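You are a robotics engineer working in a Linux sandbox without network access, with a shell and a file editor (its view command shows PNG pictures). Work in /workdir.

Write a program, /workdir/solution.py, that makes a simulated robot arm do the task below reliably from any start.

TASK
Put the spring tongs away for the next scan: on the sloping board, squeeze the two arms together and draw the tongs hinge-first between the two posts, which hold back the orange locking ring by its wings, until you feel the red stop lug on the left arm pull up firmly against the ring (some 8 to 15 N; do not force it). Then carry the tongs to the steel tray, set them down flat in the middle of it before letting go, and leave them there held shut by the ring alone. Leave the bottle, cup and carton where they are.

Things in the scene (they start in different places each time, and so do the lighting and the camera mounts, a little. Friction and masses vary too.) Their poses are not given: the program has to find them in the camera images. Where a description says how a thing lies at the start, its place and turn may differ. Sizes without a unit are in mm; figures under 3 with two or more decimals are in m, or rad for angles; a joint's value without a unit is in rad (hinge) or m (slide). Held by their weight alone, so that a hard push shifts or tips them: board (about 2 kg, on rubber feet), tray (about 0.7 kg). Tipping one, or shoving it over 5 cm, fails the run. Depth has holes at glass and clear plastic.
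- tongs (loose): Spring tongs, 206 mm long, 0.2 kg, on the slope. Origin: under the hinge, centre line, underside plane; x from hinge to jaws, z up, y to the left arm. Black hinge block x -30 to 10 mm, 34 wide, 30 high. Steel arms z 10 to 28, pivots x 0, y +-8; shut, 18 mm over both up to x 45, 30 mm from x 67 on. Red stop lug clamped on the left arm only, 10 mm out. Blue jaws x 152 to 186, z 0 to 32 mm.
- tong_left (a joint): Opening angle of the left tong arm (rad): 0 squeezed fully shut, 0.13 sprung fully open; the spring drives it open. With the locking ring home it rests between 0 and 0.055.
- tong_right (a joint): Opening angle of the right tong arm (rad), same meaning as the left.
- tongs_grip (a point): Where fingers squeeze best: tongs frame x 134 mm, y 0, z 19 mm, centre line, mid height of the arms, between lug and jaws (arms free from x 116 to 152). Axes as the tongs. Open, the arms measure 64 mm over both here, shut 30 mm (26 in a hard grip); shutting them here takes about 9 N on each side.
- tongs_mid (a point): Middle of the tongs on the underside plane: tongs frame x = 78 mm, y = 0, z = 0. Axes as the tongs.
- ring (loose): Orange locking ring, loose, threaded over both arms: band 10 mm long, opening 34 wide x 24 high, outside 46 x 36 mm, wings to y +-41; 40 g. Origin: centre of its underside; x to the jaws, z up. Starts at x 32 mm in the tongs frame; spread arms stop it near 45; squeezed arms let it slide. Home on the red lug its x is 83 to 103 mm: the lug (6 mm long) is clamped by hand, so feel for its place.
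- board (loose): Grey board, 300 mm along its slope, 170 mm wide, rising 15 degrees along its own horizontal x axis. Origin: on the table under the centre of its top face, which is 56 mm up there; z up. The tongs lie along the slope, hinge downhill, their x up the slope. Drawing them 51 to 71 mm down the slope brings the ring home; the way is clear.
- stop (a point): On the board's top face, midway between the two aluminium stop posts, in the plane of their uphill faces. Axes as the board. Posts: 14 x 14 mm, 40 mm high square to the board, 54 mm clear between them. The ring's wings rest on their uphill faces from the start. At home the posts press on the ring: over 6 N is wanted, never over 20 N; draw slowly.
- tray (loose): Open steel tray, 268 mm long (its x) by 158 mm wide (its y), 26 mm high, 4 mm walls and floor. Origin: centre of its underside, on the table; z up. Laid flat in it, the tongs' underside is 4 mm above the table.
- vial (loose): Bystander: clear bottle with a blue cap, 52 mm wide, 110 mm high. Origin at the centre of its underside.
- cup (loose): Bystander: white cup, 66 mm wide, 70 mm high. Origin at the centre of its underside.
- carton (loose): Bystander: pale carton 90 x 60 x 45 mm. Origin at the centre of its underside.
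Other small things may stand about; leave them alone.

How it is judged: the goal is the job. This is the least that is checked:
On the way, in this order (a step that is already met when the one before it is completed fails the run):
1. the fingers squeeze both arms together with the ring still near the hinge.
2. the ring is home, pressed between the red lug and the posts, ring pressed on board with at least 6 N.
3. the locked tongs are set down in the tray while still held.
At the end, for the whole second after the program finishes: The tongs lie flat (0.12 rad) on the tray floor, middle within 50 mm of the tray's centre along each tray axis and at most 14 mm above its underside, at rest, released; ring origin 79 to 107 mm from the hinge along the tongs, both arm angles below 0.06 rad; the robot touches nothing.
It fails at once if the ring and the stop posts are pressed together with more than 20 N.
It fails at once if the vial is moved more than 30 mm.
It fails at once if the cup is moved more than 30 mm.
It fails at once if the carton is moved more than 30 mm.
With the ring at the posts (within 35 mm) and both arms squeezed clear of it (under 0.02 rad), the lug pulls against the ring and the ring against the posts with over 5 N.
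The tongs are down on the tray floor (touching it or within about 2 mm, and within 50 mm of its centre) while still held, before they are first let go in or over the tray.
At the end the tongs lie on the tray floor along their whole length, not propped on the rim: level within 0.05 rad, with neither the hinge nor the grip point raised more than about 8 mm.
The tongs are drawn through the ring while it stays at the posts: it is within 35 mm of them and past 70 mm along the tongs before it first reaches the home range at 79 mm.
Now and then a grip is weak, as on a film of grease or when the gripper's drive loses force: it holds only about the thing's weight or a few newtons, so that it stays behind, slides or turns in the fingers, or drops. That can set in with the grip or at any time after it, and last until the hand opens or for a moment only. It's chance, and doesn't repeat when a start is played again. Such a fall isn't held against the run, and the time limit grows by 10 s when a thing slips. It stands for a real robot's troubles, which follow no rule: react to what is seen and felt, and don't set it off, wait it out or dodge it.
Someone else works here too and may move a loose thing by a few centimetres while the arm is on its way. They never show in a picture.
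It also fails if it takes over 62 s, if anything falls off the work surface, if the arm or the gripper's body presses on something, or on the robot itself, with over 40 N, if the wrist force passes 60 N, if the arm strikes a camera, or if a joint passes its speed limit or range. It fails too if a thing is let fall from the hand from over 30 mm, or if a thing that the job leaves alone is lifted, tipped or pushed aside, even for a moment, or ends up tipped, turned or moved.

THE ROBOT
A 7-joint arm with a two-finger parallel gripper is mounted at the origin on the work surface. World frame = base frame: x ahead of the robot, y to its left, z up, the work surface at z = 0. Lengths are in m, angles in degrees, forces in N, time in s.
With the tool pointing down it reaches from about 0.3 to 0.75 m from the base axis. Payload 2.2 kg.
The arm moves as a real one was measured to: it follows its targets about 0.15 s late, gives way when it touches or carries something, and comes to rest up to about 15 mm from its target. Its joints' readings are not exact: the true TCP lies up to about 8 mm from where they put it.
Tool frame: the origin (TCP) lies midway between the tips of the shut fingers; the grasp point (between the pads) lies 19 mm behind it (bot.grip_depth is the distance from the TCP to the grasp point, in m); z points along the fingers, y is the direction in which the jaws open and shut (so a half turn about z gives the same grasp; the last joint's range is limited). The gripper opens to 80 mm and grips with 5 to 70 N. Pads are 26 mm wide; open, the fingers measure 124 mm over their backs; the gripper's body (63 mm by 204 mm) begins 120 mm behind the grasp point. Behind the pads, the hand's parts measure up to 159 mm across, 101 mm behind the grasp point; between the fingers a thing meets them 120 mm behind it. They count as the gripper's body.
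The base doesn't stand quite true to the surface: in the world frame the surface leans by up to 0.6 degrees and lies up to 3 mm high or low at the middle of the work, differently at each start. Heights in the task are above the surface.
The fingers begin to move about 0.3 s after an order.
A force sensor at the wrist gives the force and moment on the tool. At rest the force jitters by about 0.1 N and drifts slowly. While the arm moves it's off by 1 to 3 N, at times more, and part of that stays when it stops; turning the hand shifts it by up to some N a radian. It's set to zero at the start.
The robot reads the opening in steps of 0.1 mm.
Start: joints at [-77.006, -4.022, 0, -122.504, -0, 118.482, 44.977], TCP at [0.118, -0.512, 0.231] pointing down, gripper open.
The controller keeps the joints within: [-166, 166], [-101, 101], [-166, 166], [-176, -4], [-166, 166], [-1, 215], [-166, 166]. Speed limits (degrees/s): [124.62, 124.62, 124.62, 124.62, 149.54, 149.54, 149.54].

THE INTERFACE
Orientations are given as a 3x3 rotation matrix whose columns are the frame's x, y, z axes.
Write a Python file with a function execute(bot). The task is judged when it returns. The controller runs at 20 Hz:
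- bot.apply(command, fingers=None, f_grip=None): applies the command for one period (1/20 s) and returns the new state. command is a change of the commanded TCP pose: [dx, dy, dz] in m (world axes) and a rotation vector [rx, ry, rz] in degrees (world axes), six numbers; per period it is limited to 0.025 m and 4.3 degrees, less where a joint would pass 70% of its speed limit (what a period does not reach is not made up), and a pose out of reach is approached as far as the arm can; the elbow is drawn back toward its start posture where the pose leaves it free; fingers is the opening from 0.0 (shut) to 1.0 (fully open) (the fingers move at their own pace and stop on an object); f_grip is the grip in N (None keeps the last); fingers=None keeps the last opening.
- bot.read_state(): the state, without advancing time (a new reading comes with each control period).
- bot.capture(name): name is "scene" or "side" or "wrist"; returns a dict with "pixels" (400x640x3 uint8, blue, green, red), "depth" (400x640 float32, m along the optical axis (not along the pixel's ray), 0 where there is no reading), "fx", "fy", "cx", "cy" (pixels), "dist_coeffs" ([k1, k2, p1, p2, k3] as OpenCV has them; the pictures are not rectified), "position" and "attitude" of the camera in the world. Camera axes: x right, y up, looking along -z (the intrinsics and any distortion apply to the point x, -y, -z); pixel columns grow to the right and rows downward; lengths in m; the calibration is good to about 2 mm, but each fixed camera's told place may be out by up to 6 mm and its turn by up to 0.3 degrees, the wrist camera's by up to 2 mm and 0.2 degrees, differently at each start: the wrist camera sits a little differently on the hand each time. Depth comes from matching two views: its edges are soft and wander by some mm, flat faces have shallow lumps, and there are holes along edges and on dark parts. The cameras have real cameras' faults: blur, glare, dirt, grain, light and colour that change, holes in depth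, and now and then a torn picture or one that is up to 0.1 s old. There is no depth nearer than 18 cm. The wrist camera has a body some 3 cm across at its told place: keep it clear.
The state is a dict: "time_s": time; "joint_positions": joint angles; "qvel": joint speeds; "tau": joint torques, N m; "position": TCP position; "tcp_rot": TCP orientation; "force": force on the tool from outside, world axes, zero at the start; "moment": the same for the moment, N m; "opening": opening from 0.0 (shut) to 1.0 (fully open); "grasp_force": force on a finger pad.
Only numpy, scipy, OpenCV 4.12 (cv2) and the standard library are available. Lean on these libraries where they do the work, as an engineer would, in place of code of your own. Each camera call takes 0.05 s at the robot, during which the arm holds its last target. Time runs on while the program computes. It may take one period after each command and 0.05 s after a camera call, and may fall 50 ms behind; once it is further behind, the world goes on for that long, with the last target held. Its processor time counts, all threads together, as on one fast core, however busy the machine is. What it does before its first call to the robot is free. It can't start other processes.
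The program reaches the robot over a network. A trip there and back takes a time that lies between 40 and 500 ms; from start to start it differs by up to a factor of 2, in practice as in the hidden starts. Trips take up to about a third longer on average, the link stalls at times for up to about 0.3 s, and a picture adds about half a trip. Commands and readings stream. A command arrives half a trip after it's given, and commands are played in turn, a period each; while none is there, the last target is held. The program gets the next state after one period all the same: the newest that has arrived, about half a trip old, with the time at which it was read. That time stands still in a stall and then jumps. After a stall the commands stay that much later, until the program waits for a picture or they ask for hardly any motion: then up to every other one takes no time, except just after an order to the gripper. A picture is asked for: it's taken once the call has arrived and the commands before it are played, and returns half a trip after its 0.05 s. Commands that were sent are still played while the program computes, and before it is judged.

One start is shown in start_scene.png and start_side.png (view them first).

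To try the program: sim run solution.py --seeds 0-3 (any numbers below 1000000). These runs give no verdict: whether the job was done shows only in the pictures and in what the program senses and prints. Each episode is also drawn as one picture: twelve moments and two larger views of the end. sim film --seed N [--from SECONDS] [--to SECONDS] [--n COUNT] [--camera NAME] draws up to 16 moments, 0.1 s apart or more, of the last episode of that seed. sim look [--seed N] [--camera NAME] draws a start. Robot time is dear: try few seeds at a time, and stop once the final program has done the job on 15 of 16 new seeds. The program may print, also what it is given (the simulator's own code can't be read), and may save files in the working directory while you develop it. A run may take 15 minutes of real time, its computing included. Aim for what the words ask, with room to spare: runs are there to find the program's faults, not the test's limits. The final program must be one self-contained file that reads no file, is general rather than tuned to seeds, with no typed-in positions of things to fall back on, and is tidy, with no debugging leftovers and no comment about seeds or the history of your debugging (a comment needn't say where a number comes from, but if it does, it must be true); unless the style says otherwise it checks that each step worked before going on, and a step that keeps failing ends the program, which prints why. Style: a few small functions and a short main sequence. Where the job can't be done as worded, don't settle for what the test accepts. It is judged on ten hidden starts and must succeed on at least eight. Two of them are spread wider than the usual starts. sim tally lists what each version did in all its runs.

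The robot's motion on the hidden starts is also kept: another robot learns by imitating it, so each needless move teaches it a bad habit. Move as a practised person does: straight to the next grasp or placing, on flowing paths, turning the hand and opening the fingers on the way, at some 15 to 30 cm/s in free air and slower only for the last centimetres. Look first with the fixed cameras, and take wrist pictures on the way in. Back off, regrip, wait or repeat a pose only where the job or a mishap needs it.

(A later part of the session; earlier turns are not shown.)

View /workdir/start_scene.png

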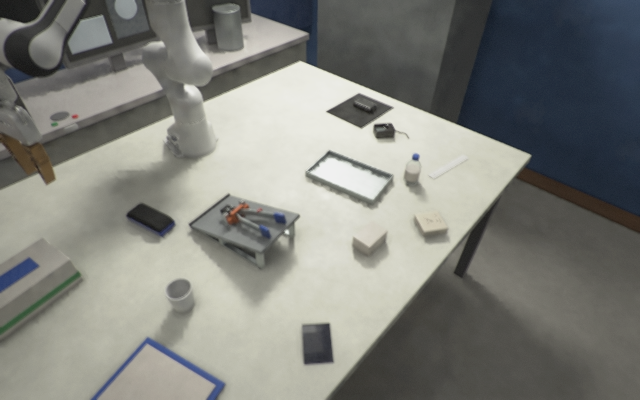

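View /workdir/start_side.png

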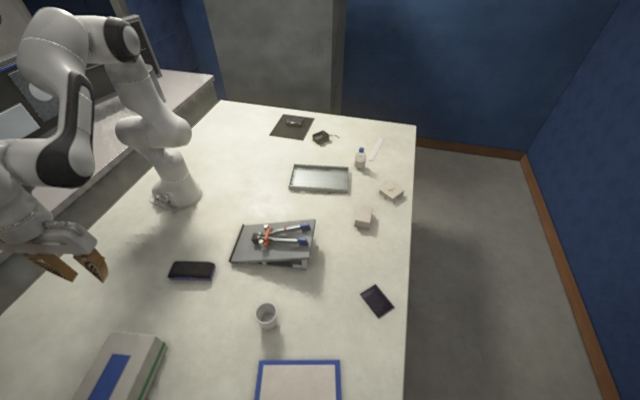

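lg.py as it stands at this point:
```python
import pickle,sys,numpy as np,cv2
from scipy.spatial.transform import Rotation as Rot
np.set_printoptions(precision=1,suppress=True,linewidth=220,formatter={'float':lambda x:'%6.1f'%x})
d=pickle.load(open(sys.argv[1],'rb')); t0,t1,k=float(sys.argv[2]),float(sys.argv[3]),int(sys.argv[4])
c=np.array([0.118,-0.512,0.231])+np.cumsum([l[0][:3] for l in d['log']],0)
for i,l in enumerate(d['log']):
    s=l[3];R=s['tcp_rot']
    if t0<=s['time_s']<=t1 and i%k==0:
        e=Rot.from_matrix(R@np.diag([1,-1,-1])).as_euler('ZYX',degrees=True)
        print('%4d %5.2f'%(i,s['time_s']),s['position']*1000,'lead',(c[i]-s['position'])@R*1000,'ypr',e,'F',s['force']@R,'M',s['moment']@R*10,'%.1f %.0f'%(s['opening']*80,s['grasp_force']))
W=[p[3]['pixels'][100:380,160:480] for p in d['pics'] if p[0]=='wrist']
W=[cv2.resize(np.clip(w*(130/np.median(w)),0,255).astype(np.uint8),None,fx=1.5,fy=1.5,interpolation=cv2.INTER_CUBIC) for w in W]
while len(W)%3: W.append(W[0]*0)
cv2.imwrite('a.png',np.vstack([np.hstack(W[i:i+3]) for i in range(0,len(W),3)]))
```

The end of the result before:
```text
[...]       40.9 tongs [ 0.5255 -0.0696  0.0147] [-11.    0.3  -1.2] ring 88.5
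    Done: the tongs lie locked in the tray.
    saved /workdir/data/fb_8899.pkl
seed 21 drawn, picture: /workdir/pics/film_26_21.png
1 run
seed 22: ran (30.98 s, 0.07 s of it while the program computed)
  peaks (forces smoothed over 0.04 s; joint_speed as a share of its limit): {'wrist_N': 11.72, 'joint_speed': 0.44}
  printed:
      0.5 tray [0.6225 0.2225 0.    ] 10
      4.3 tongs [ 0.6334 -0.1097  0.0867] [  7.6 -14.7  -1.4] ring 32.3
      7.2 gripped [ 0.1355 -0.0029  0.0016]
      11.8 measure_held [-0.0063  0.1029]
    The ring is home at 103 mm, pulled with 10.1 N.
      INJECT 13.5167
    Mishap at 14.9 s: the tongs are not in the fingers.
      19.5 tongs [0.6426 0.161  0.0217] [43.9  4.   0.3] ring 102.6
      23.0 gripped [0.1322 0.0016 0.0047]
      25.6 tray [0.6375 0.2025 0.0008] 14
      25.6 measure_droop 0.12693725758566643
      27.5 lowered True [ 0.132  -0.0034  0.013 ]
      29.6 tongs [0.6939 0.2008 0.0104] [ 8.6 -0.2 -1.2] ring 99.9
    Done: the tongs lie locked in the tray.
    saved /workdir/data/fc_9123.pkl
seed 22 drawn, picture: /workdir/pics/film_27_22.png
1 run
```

View /workdir/pics/film_26_21.png

```bash
cd /workdir; python3 lg.py data/fc_9123.pkl 3.5 9 2;  python3 lg.py data/fb_8899.pkl 13 24.5 4
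```

View /workdir/a.png

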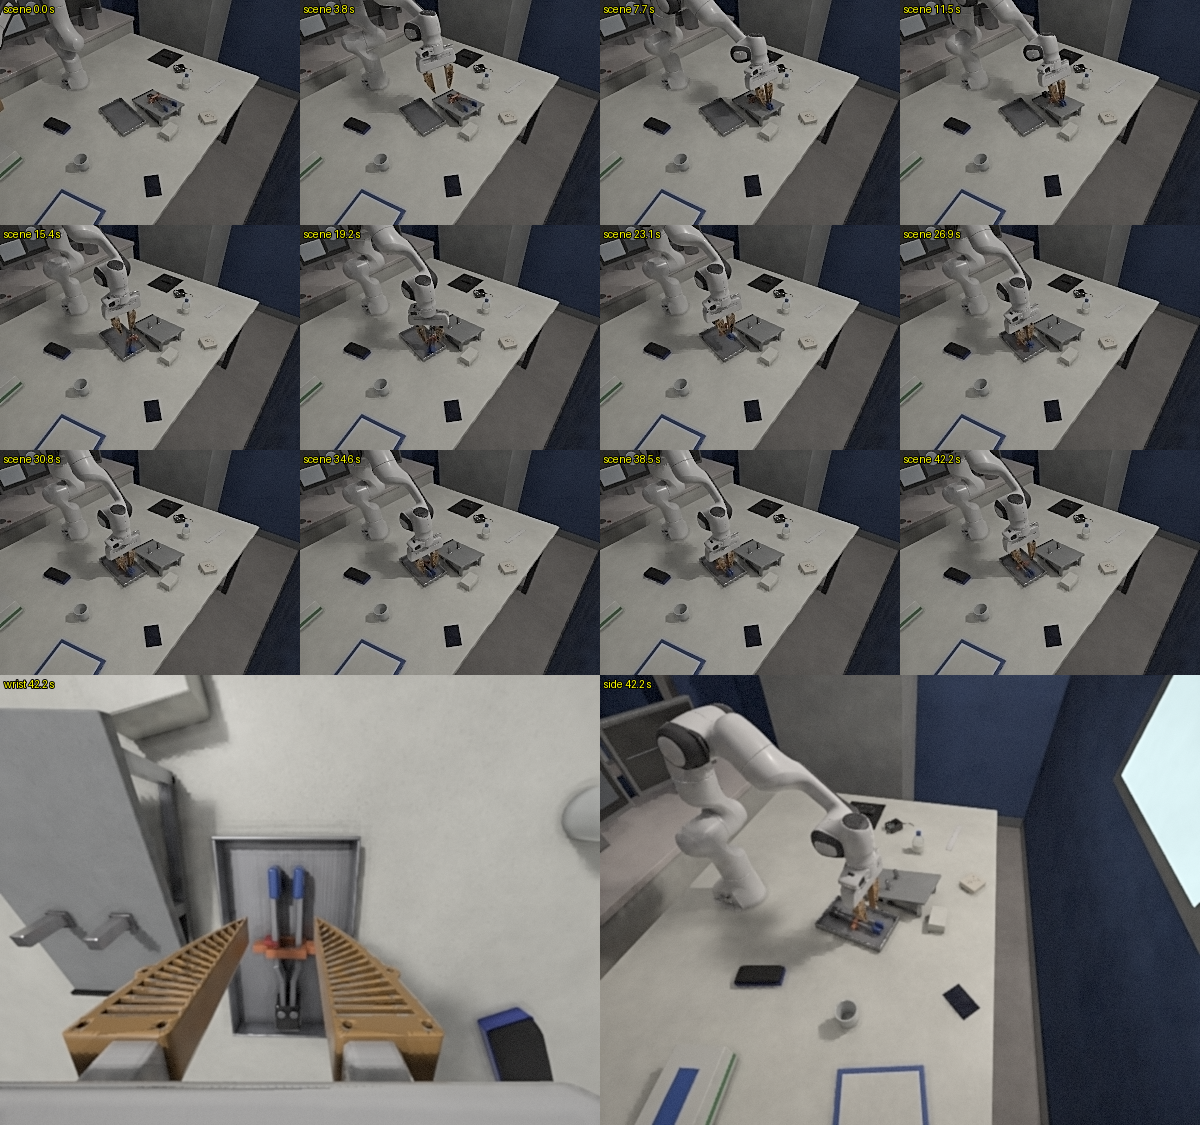

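```text
  60  3.54 [ 578.4 -110.2  185.2] lead [  23.6   -6.9   39.6] ypr [  -0.7  -13.6    1.1] F [   2.4    0.0   -0.7] M [   0.0   -4.0    0.1] 80.0 0
  62  3.63 [ 589.1 -102.8  176.4] lead [  15.5    1.0   36.2] ypr [   1.0  -13.7    0.9] F [   2.1   -0.0   -0.4] M [  -0.1   -4.1    0.3] 80.0 0
  64  3.73 [ 596.8  -98.8  163.4] lead [  10.9    4.9   25.1] ypr [   2.1  -13.6    0.9] F [   1.4    0.1    0.1] M [  -0.1   -4.4    0.1] 80.0 0
  66  3.84 [ 601.7  -98.8  149.1] lead [   9.6    4.7   10.8] ypr [   2.5  -13.6    1.0] F [   0.2    0.5    1.1] M [  -0.9   -5.0    0.2] 80.0 0
  68  3.95 [ 604.8  -99.9  139.3] lead [   8.9    3.2    0.6] ypr [   2.7  -13.5    1.0] F [   1.6    0.2    1.0] M [  -1.2   -5.2    0.3] 80.0 0
  70  4.04 [ 606.7 -100.2  136.1] lead [   7.8    2.7   -3.0] ypr [   2.7  -13.5    1.0] F [   1.4    0.2    0.4] M [  -1.0   -5.1    0.3] 80.0 0
  72  4.39 [ 609.2 -100.4  137.1] lead [   5.2    2.6   -2.4] ypr [   2.9  -13.7    0.7] F [   1.5    0.5   -0.2] M [  -0.8   -5.0    0.4] 80.0 0
  74  4.48 [ 609.1 -100.5  137.1] lead [   6.5    3.7   -0.7] ypr [   2.9  -13.7    0.7] F [   1.5    0.4    0.1] M [  -0.8   -4.9    0.4] 80.0 0
  76  4.59 [ 609.1 -100.7  137.0] lead [   9.8    6.8    3.9] ypr [   2.9  -13.7    0.7] F [   1.3    0.7   -0.0] M [  -0.8   -5.1    0.4] 80.0 0
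  78  4.69 [ 609.0 -101.2  136.9] lead [  13.6   10.2    9.9] ypr [   3.0  -13.6    0.6] F [   1.3    0.4   -0.0] M [  -0.7   -5.2    0.4] 80.0 0
  80  4.69 [ 609.0 -101.2  136.9] lead [  15.5   12.1   16.1] ypr [   3.0  -13.6    0.6] F [   1.3    0.4   -0.0] M [  -0.7   -5.2    0.4] 80.0 0
  82  4.69 [ 609.0 -101.2  136.9] lead [  16.0   12.5   22.1] ypr [   3.0  -13.6    0.6] F [   1.3    0.4   -0.0] M [  -0.7   -5.2    0.4] 80.0 0
  84  5.00 [ 614.1 -106.1  131.2] lead [  13.3    8.6   21.3] ypr [   5.3  -14.2   -0.3] F [   1.7    0.8    0.4] M [  -0.8   -5.3    0.4] 80.0 0
  86  5.10 [ 615.5 -106.2  129.6] lead [  13.6    8.8   26.1] ypr [   5.6  -14.3   -0.4] F [   1.1    0.7    0.7] M [  -0.4   -5.5    0.4] 80.0 0
  88  5.17 [ 616.6 -106.6  129.4] lead [  13.4    9.3   32.1] ypr [   6.0  -14.4   -0.6] F [   1.0   -0.1   -0.0] M [  -0.1   -5.3    0.3] 80.0 0
  90  5.29 [ 618.9 -108.5  126.3] lead [  12.2    7.2   34.5] ypr [   6.8  -14.6   -1.0] F [   1.1    0.9    0.1] M [  -0.5   -5.3    0.3] 80.0 0
  92  5.40 [ 620.8 -109.4  119.4] lead [  12.5    5.7   31.9] ypr [   7.2  -14.6   -1.2] F [   1.4    0.5    0.1] M [  -0.3   -5.6    0.4] 80.0 0
  94  5.49 [ 622.9 -109.6  113.2] lead [  12.5    5.5   27.0] ypr [   7.3  -14.6   -1.2] F [   1.9    0.2    0.1] M [  -0.3   -5.6    0.3] 80.0 0
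  96  5.59 [ 626.0 -109.7  107.1] lead [  11.1    5.2   20.4] ypr [   7.5  -14.6   -1.2] F [   1.8    0.4   -0.2] M [  -0.1   -5.3    0.4] 80.0 0
  98  5.69 [ 629.0 -110.3  101.3] lead [   9.3    4.4   16.2] ypr [   7.9  -14.7   -1.4] F [   0.8    1.2   -0.7] M [  -0.1   -5.3    0.3] 80.0 0
 100  5.79 [ 631.1 -110.5   95.3] lead [   8.3    4.0   13.9] ypr [   8.1  -14.6   -1.4] F [   1.0    0.1   -0.0] M [  -0.4   -5.6    0.3] 80.0 0
 102  5.88 [ 632.8 -110.2   90.6] lead [   7.6    4.1    7.9] ypr [   8.1  -14.6   -1.4] F [   1.2    0.8    0.2] M [  -0.1   -5.6    0.3] 80.0 0
 104  5.97 [ 634.4 -110.0   87.7] lead [   6.8    4.2    3.9] ypr [   8.1  -14.6   -1.4] F [   1.1    0.2    0.5] M [  -0.0   -5.5    0.3] 80.0 0
 106  6.06 [ 635.5 -110.1   87.0] lead [   5.8    3.9    2.1] ypr [   8.2  -14.6   -1.4] F [   0.7    0.6    0.3] M [  -0.0   -5.5    0.3] 80.0 0
 108  6.06 [ 635.5 -110.1   87.0] lead [   5.6    3.9    2.0] ypr [   8.2  -14.6   -1.4] F [   0.7    0.6    0.3] M [  -0.0   -5.5    0.3] 80.0 0
 110  6.29 [ 635.7 -110.8   84.6] lead [   5.9    3.2   -0.3] ypr [   8.2  -14.5   -1.6] F [   1.6    0.6   -0.4] M [  -0.1   -5.4    0.3] 80.0 0
 112  6.39 [ 635.7 -110.9   82.4] lead [   6.4    3.1   -3.3] ypr [   8.2  -14.5   -1.6] F [   1.2    0.3    0.3] M [   0.0   -5.5    0.3] 80.0 0
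 114  6.49 [ 636.0 -111.2   82.3] lead [   6.3    2.7   -4.9] ypr [   8.2  -14.5   -1.7] F [   1.2    0.2    0.0] M [   0.1   -5.5    0.4] 80.0 0
 116  6.57 [ 636.6 -111.4   82.8] lead [   5.3    2.0   -5.1] ypr [   8.2  -14.6   -1.8] F [   1.3    0.5    0.1] M [  -0.1   -5.3    0.3] 80.0 0
 118  6.69 [ 636.8 -111.6   82.9] lead [   4.6    1.5   -5.6] ypr [   8.3  -14.6   -1.8] F [   1.5    0.0    0.0] M [   2.3   -4.5    0.4] 71.6 0
 120  6.79 [ 637.1 -111.2   83.0] lead [   4.0    1.8   -6.2] ypr [   8.3  -14.6   -1.9] F [   1.5    0.4   -0.2] M [   0.8   -4.4    0.1] 62.0 4
 122  6.88 [ 637.2 -111.5   83.1] lead [   3.4    1.3   -6.7] ypr [   8.4  -14.6   -2.0] F [   1.7    0.5    0.5] M [   0.4   -4.6    0.3] 52.9 5
 124  6.99 [ 637.2 -112.2   83.1] lead [   3.1    0.2   -7.2] ypr [   8.4  -14.6   -2.0] F [   1.6    0.6    0.7] M [  -0.3   -5.1    0.1] 42.3 6
 126  7.08 [ 637.2 -112.5   83.1] lead [   3.0   -0.7   -7.8] ypr [   8.4  -14.5   -2.1] F [   1.4    0.5    0.6] M [   0.3   -4.8    0.1] 33.2 8
 128  7.19 [ 637.3 -112.2   83.1] lead [   2.5   -0.7   -8.4] ypr [   8.4  -14.5   -2.1] F [   0.6    0.5    0.1] M [  -0.5   -7.0    0.8] 24.7 40
 130  7.25 [ 637.3 -112.2   83.1] lead [   2.4   -1.0   -7.5] ypr [   8.4  -14.5   -2.1] F [   0.9   -0.1    0.2] M [   1.6   -6.2    1.1] 24.7 40
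 132  7.25 [ 637.3 -112.2   83.1] lead [   1.2   -1.2   -7.5] ypr [   8.4  -14.5   -2.1] F [   0.9   -0.1    0.2] M [   1.6   -6.2    1.1] 24.7 40
 134  7.47 [ 637.3 -112.3   83.1] lead [  -0.7   -1.5   -7.5] ypr [   8.3  -14.5   -2.1] F [   0.9    0.3    1.3] M [   0.3   -5.9    0.1] 24.7 40
 136  7.57 [ 637.3 -112.4   83.2] lead [  -4.7   -2.1   -7.6] ypr [   8.2  -14.5   -2.1] F [   0.1    0.3    1.6] M [  -0.3   -7.2   -0.1] 24.6 40
 138  7.67 [ 637.3 -112.6   83.3] lead [  -8.6   -2.7   -7.8] ypr [   8.0  -14.6   -2.0] F [   0.4    0.3    1.6] M [  -0.8   -7.4   -0.4] 24.6 40
 140  7.77 [ 637.3 -112.6   83.3] lead [ -12.4   -3.1   -8.1] ypr [   7.9  -14.6   -2.0] F [   0.6    0.5    1.5] M [  -1.2   -6.6   -0.7] 24.6 40
 142  7.89 [ 637.3 -112.7   83.3] lead [ -16.3   -3.6   -8.4] ypr [   7.8  -14.6   -1.9] F [   1.0    0.5    1.0] M [  -1.2   -5.9   -0.5] 24.6 40
 144  7.99 [ 637.0 -112.6   83.1] lead [ -19.9   -4.0   -8.8] ypr [   7.8  -14.6   -1.8] F [   1.5    0.2    0.6] M [  -0.1   -4.4    0.2] 24.6 40
 146  8.07 [ 636.0 -112.4   82.8] lead [ -22.8   -3.9   -9.2] ypr [   7.7  -14.6   -1.7] F [   1.8    0.3    0.4] M [  -1.1   -3.0   -0.0] 24.6 40
 148  8.20 [ 631.3 -112.3   81.6] lead [ -21.9   -3.2   -9.4] ypr [   7.7  -14.4   -1.5] F [   1.7    0.7    0.4] M [  -0.7   -3.6    0.2] 24.6 40
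 150  8.30 [ 626.9 -112.2   80.5] lead [ -21.3   -2.6   -9.6] ypr [   7.7  -14.3   -1.4] F [   2.0    0.9    0.9] M [  -0.4   -3.9    0.3] 24.6 40
 152  8.38 [ 623.2 -112.1   79.5] lead [ -21.5   -1.8   -9.9] ypr [   7.7  -14.3   -1.4] F [   1.0    0.6    1.2] M [  -0.5   -4.4    0.2] 24.6 40
 154  8.49 [ 618.5 -112.0   78.3] lead [ -20.6   -1.0  -10.2] ypr [   7.6  -14.2   -1.4] F [   0.8    0.6    1.6] M [  -0.4   -5.0    0.2] 24.6 40
 156  8.59 [ 614.2 -112.1   77.2] lead [ -20.1   -0.4  -10.5] ypr [   7.6  -14.1   -1.4] F [   1.0    0.8    1.7] M [  -0.2   -5.2    0.3] 24.6 40
 158  8.69 [ 610.0 -112.3   76.1] lead [ -19.4   -0.1  -10.7] ypr [   7.6  -14.1   -1.4] F [   0.7    0.2    1.7] M [   0.0   -5.3    0.2] 24.6 40
 160  8.78 [ 606.5 -112.7   75.3] lead [ -18.4   -0.0  -10.8] ypr [   7.6  -14.1   -1.4] F [   0.3    0.3    1.7] M [  -0.1   -5.3    0.2] 24.6 40
 162  8.88 [ 603.0 -113.3   74.7] lead [ -16.8   -0.1  -10.8] ypr [   7.6  -14.1   -1.4] F [   1.1    0.7    1.6] M [  -0.3   -5.3    0.3] 24.6 40
 164  8.99 [ 598.6 -113.9   73.9] lead [ -14.0   -0.1  -10.5] ypr [   7.6  -14.2   -1.4] F [   1.4    0.9    2.2] M [  -0.3   -5.2    0.4] 24.6 40
 240 13.11 [ 622.7  114.0  120.8] lead [  -9.4   13.6  -25.9] ypr [ -13.7   -5.5   -0.1] F [  -0.4   -1.0    1.3] M [  -0.7   -0.6    0.0] 24.3 40
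 244 13.30 [ 618.8  107.5  136.3] lead [ -19.5   49.8  -14.8] ypr [ -13.8   -2.1   -0.1] F [  -0.3   -1.5    1.5] M [   1.0    1.1    0.1] 24.3 40
 248 13.51 [ 609.6   75.1  140.4] lead [ -30.2   66.9  -10.1] ypr [ -14.3   -0.8   -0.4] F [   0.2   -1.8    2.6] M [   1.6    2.7    0.0] 24.3 40
 252 13.71 [ 581.7   24.6  141.9] lead [ -26.0   59.8   -5.9] ypr [ -15.2    0.4   -0.8] F [  -1.0    0.6    1.6] M [   2.4   -1.2    1.1] 35.6 5
 256 13.91 [ 551.8  -19.0  144.6] lead [ -13.9   39.8    9.1] ypr [ -16.3    1.1   -0.7] F [   0.1   -2.3    0.5] M [   6.8    1.6    2.0] 39.5 5
 260 14.11 [ 531.9  -51.8  139.8] lead [  -5.1    9.0   19.9] ypr [ -17.0    0.7   -0.3] F [   0.4   -0.4   -1.2] M [   3.7    2.1    1.8] 43.7 5
 264 14.31 [ 520.2  -61.4  122.5] lead [   3.1   -3.4    6.9] ypr [ -16.8    0.7   -0.3] F [  -1.5    0.6    0.2] M [  -0.8   -0.7   -0.0] 20.4 0
 268 14.51 [ 519.2  -61.5  114.5] lead [   3.7   -3.7   -2.2] ypr [ -16.7    0.4   -0.3] F [  -0.2   -1.2    0.0] M [  -0.4    0.1    0.2] 0.6 0
 272 14.69 [ 519.9  -61.3  114.2] lead [   1.2   -3.2   -8.1] ypr [ -16.6    0.3   -0.3] F [  -0.6   -0.8   -0.2] M [  -0.5   -0.1    0.0] 0.4 0
 276 14.91 [ 521.2  -60.9  115.7] lead [   0.2   -2.5   -6.7] ypr [ -16.6    0.1   -0.2] F [  -0.9   -0.3   -0.3] M [  -0.4   -0.0   -0.1] 5.1 0
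 280 15.11 [ 521.9  -61.0  117.0] lead [  -0.5   -2.3   -5.3] ypr [ -16.6   -0.0   -0.2] F [  -0.5   -0.4   -0.0] M [  -0.5   -0.1   -0.0] 24.3 0
 284 15.31 [ 521.9  -60.9  117.0] lead [  -0.4   -2.3   -5.3] ypr [ -16.6    0.0   -0.2] F [  -0.6   -0.4    0.2] M [  -0.5   -0.2   -0.0] 44.2 0
 288 15.51 [ 521.9  -60.8  117.0] lead [  -0.4   -2.2   -5.4] ypr [ -16.6    0.0   -0.1] F [  -0.5   -0.3    0.2] M [  -0.6   -0.2    0.0] 64.1 0
 292 15.70 [ 521.9  -60.7  117.0] lead [  -0.4   -2.1   -5.9] ypr [ -16.6    0.0   -0.1] F [  -0.5   -0.3    0.0] M [  -0.5   -0.3   -0.0] 79.2 0
 296 15.90 [ 521.9  -60.7  117.0] lead [  -0.3   -2.1  -17.8] ypr [ -16.6    0.0   -0.1] F [  -0.5   -0.5    0.1] M [  -0.5   -0.3    0.0] 80.0 0
 300 16.11 [ 524.8  -60.8  121.3] lead [  -2.5   -1.6  -42.6] ypr [ -16.6   -0.5    0.0] F [  -0.2   -0.1    0.7] M [  -0.5   -1.1    0.0] 80.0 0
 304 16.30 [ 530.1  -60.8  143.9] lead [  -6.8   -0.3  -40.5] ypr [ -16.6   -1.2    0.3] F [   0.5   -0.2    1.2] M [  -0.6   -0.4   -0.0] 80.0 0
 308 16.51 [ 529.7  -60.0  176.9] lead [  -6.8    0.4  -10.6] ypr [ -16.6   -1.5    0.5] F [  -0.8    0.0   -0.8] M [  -0.6   -0.5   -0.2] 80.0 0
 312 17.20 [ 526.7  -59.4  184.5] lead [  -3.4    0.1   -1.3] ypr [ -16.5   -1.2    0.6] F [  -0.8   -0.5   -0.3] M [  -0.7   -0.7    0.0] 80.0 0
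 316 17.40 [ 526.6  -59.5  184.2] lead [   2.4   -0.7   14.2] ypr [ -16.8   -1.2    0.6] F [  -0.5   -0.5   -0.2] M [  -0.7   -0.6   -0.1] 80.0 0
 320 17.60 [ 523.7  -60.1  174.3] lead [  16.5   -4.7   34.1] ypr [ -20.2   -0.1    0.3] F [  -0.6    0.2   -0.9] M [  -0.6   -0.7   -0.1] 80.0 0
 324 17.80 [ 527.7  -62.5  145.8] lead [  22.5  -11.3   35.3] ypr [ -28.3    0.8   -0.2] F [  -1.5   -0.1   -0.8] M [  -0.7   -0.2   -0.1] 80.0 0
 328 18.00 [ 539.7  -64.3  112.5] lead [  15.1  -12.0   18.4] ypr [ -38.0    1.2   -0.4] F [   0.9   -0.8    0.3] M [  -0.2    0.4    0.2] 80.0 0
 332 18.19 [ 549.1  -65.5   91.3] lead [   6.4   -8.2   -0.8] ypr [ -44.7    1.5   -0.5] F [  -0.7   -1.1    0.7] M [   0.1    0.7    0.2] 80.0 0
 336 18.57 [ 554.2  -66.4   89.0] lead [   2.0   -5.8   -2.3] ypr [ -47.4    1.5   -0.4] F [   0.1   -0.0    0.2] M [  -0.2    0.3    0.1] 80.0 0
 340 18.77 [ 554.2  -66.4   89.0] lead [   5.0  -12.1    8.0] ypr [ -47.6    1.5   -0.4] F [   0.1   -0.3   -0.2] M [  -0.0    0.5    0.0] 80.0 0
 344 18.96 [ 555.7  -65.5   85.4] lead [   5.8  -14.9   17.7] ypr [ -50.2    1.4   -0.3] F [  -0.6   -0.3   -0.6] M [  -0.3    0.6   -0.1] 67.7 0
 348 19.18 [ 560.1  -63.0   68.3] lead [   4.8  -11.5   12.7] ypr [ -54.0    1.2   -0.2] F [  -0.3   -0.7   -0.0] M [   0.2    0.3    0.1] 60.1 0
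 352 19.38 [ 562.3  -63.2   55.2] lead [   3.3  -10.3   11.7] ypr [ -54.8    1.2   -0.2] F [   0.1   -0.3   -0.4] M [  -0.0    0.4    0.2] 60.0 0
 356 19.57 [ 563.5  -62.7   44.9] lead [   2.6   -8.7    9.9] ypr [ -54.9    1.1   -0.3] F [  -0.3   -0.6    0.1] M [  -0.0    0.4    0.1] 60.0 0
 360 19.77 [ 563.6  -62.4   34.0] lead [   2.5   -8.3   -0.4] ypr [ -54.9    1.2   -0.3] F [   0.0   -0.4   -0.5] M [   0.1    0.3    0.1] 60.0 0
 364 19.98 [ 564.2  -62.2   31.8] lead [   2.2   -7.7   -2.5] ypr [ -54.9    1.1   -0.3] F [   0.2   -0.4   -0.3] M [  -0.1    0.4    0.1] 60.0 0
 368 20.18 [ 565.0  -62.0   32.3] lead [   2.0   -7.0   -1.7] ypr [ -54.9    1.1   -0.2] F [  -0.4   -0.1   -0.2] M [   0.1    0.3   -0.0] 59.7 0
 372 20.38 [ 564.2  -63.3   31.9] lead [   1.4   -8.4   -2.0] ypr [ -55.1    1.1   -0.3] F [  -4.3    5.8   -5.2] M [ -17.3  -12.8   -1.4] 42.8 10
 376 20.56 [ 559.6  -65.8   31.1] lead [   1.6  -14.7   -3.2] ypr [ -55.3    1.6   -0.8] F [  -3.8   10.2   -6.0] M [ -31.3  -12.0   -4.8] 27.4 41
 380 20.77 [ 559.6  -65.6   31.5] lead [   1.7  -13.2   -3.4] ypr [ -55.3    1.6   -0.8] F [  -3.1   10.4   -7.2] M [ -32.2   -8.1   -5.4] 25.8 41
 384 20.98 [ 559.6  -65.7   31.6] lead [   1.6   -8.9  -10.1] ypr [ -55.3    1.6   -0.8] F [  -3.5    9.6   -6.4] M [ -29.9   -9.6   -5.5] 25.8 42
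 388 21.18 [ 559.8  -65.8   32.1] lead [   1.3   -6.6  -24.9] ypr [ -55.4    1.6   -0.7] F [  -2.6    5.8    1.3] M [ -19.4   -7.5   -5.6] 26.0 42
 392 21.38 [ 561.4  -66.5   37.6] lead [  -0.4   -5.3  -36.6] ypr [ -55.4    1.4   -0.4] F [  -1.8    3.6    3.1] M [  -9.6   -2.7   -4.2] 25.6 41
 396 21.57 [ 571.0  -67.8   60.2] lead [  -9.1    4.8  -26.9] ypr [ -55.5    0.2    1.1] F [   0.8   -0.0    1.2] M [   0.3    3.2    0.4] 25.3 41
 400 21.77 [ 571.3  -64.2   78.2] lead [ -12.9   14.1  -17.5] ypr [ -53.9    0.2    1.5] F [  -0.6   -1.0    2.2] M [  -0.1    2.2    0.3] 25.3 41
 404 21.96 [ 565.1  -63.0   84.3] lead [ -17.3   15.6  -18.8] ypr [ -47.5    0.3    1.5] F [   0.0   -0.2    3.0] M [  -1.0    2.5   -0.0] 25.3 41
 408 22.18 [ 554.1  -61.5   91.5] lead [ -18.4   11.7  -18.2] ypr [ -36.9    0.2    1.7] F [  -0.2    0.6    2.4] M [  -1.4    2.2    0.0] 25.3 41
 412 22.37 [ 544.4  -59.8   99.3] lead [ -15.2    7.5  -13.9] ypr [ -27.6   -0.1    1.7] F [  -1.1   -0.0    2.9] M [  -1.4    1.7   -0.3] 25.3 41
 416 22.57 [ 536.6  -58.9  105.0] lead [  -9.1    4.0   -8.7] ypr [ -20.6   -0.5    1.7] F [  -0.7   -0.3    2.2] M [  -1.7    1.2   -0.3] 25.3 41
 420 22.95 [ 533.9  -58.6  105.8] lead [  -7.1    4.0   -4.4] ypr [ -18.0   -0.5    1.6] F [  -0.7   -0.3    2.2] M [  -1.4    1.5   -0.1] 25.3 41
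 424 23.15 [ 532.3  -58.8  104.6] lead [  -7.7    8.8   14.1] ypr [ -17.6   -0.4    1.5] F [   0.1   -0.6    1.5] M [  -0.9    2.3    0.2] 25.3 41
 428 23.33 [ 521.0  -60.2   93.6] lead [   4.7    7.7   25.5] ypr [ -15.4    0.9    0.8] F [  -1.2   -0.1    1.9] M [  -1.0    0.8    0.0] 25.3 41
 432 23.53 [ 516.3  -64.4   70.5] lead [  13.7    2.5   20.8] ypr [ -12.2    1.5    0.1] F [  -1.0   -0.4    1.6] M [  -1.2    1.4   -0.1] 25.3 41
 436 23.73 [ 521.8  -66.0   48.7] lead [   7.6    2.8   14.6] ypr [ -10.7    0.8   -0.0] F [  -0.7   -0.2    2.5] M [  -0.7    2.3   -0.1] 25.3 41
 440 23.95 [ 524.2  -66.0   32.5] lead [   4.9    3.5    4.3] ypr [ -10.5    0.5    0.0] F [  -0.7   -1.4   -3.4] M [   2.1   -1.7    0.2] 25.4 41
 444 24.15 [ 525.4  -66.2   31.9] lead [   3.4    3.8    5.9] ypr [ -10.5    0.3    0.1] F [  -1.4   -2.1   -5.8] M [   4.0   -3.6    0.9] 25.3 40
 448 24.35 [ 525.3  -66.1   31.7] lead [   0.9    3.5    2.1] ypr [ -10.5    0.3    0.1] F [  -1.1   -2.6   -6.0] M [   4.4   -3.4    1.0] 25.3 40
```

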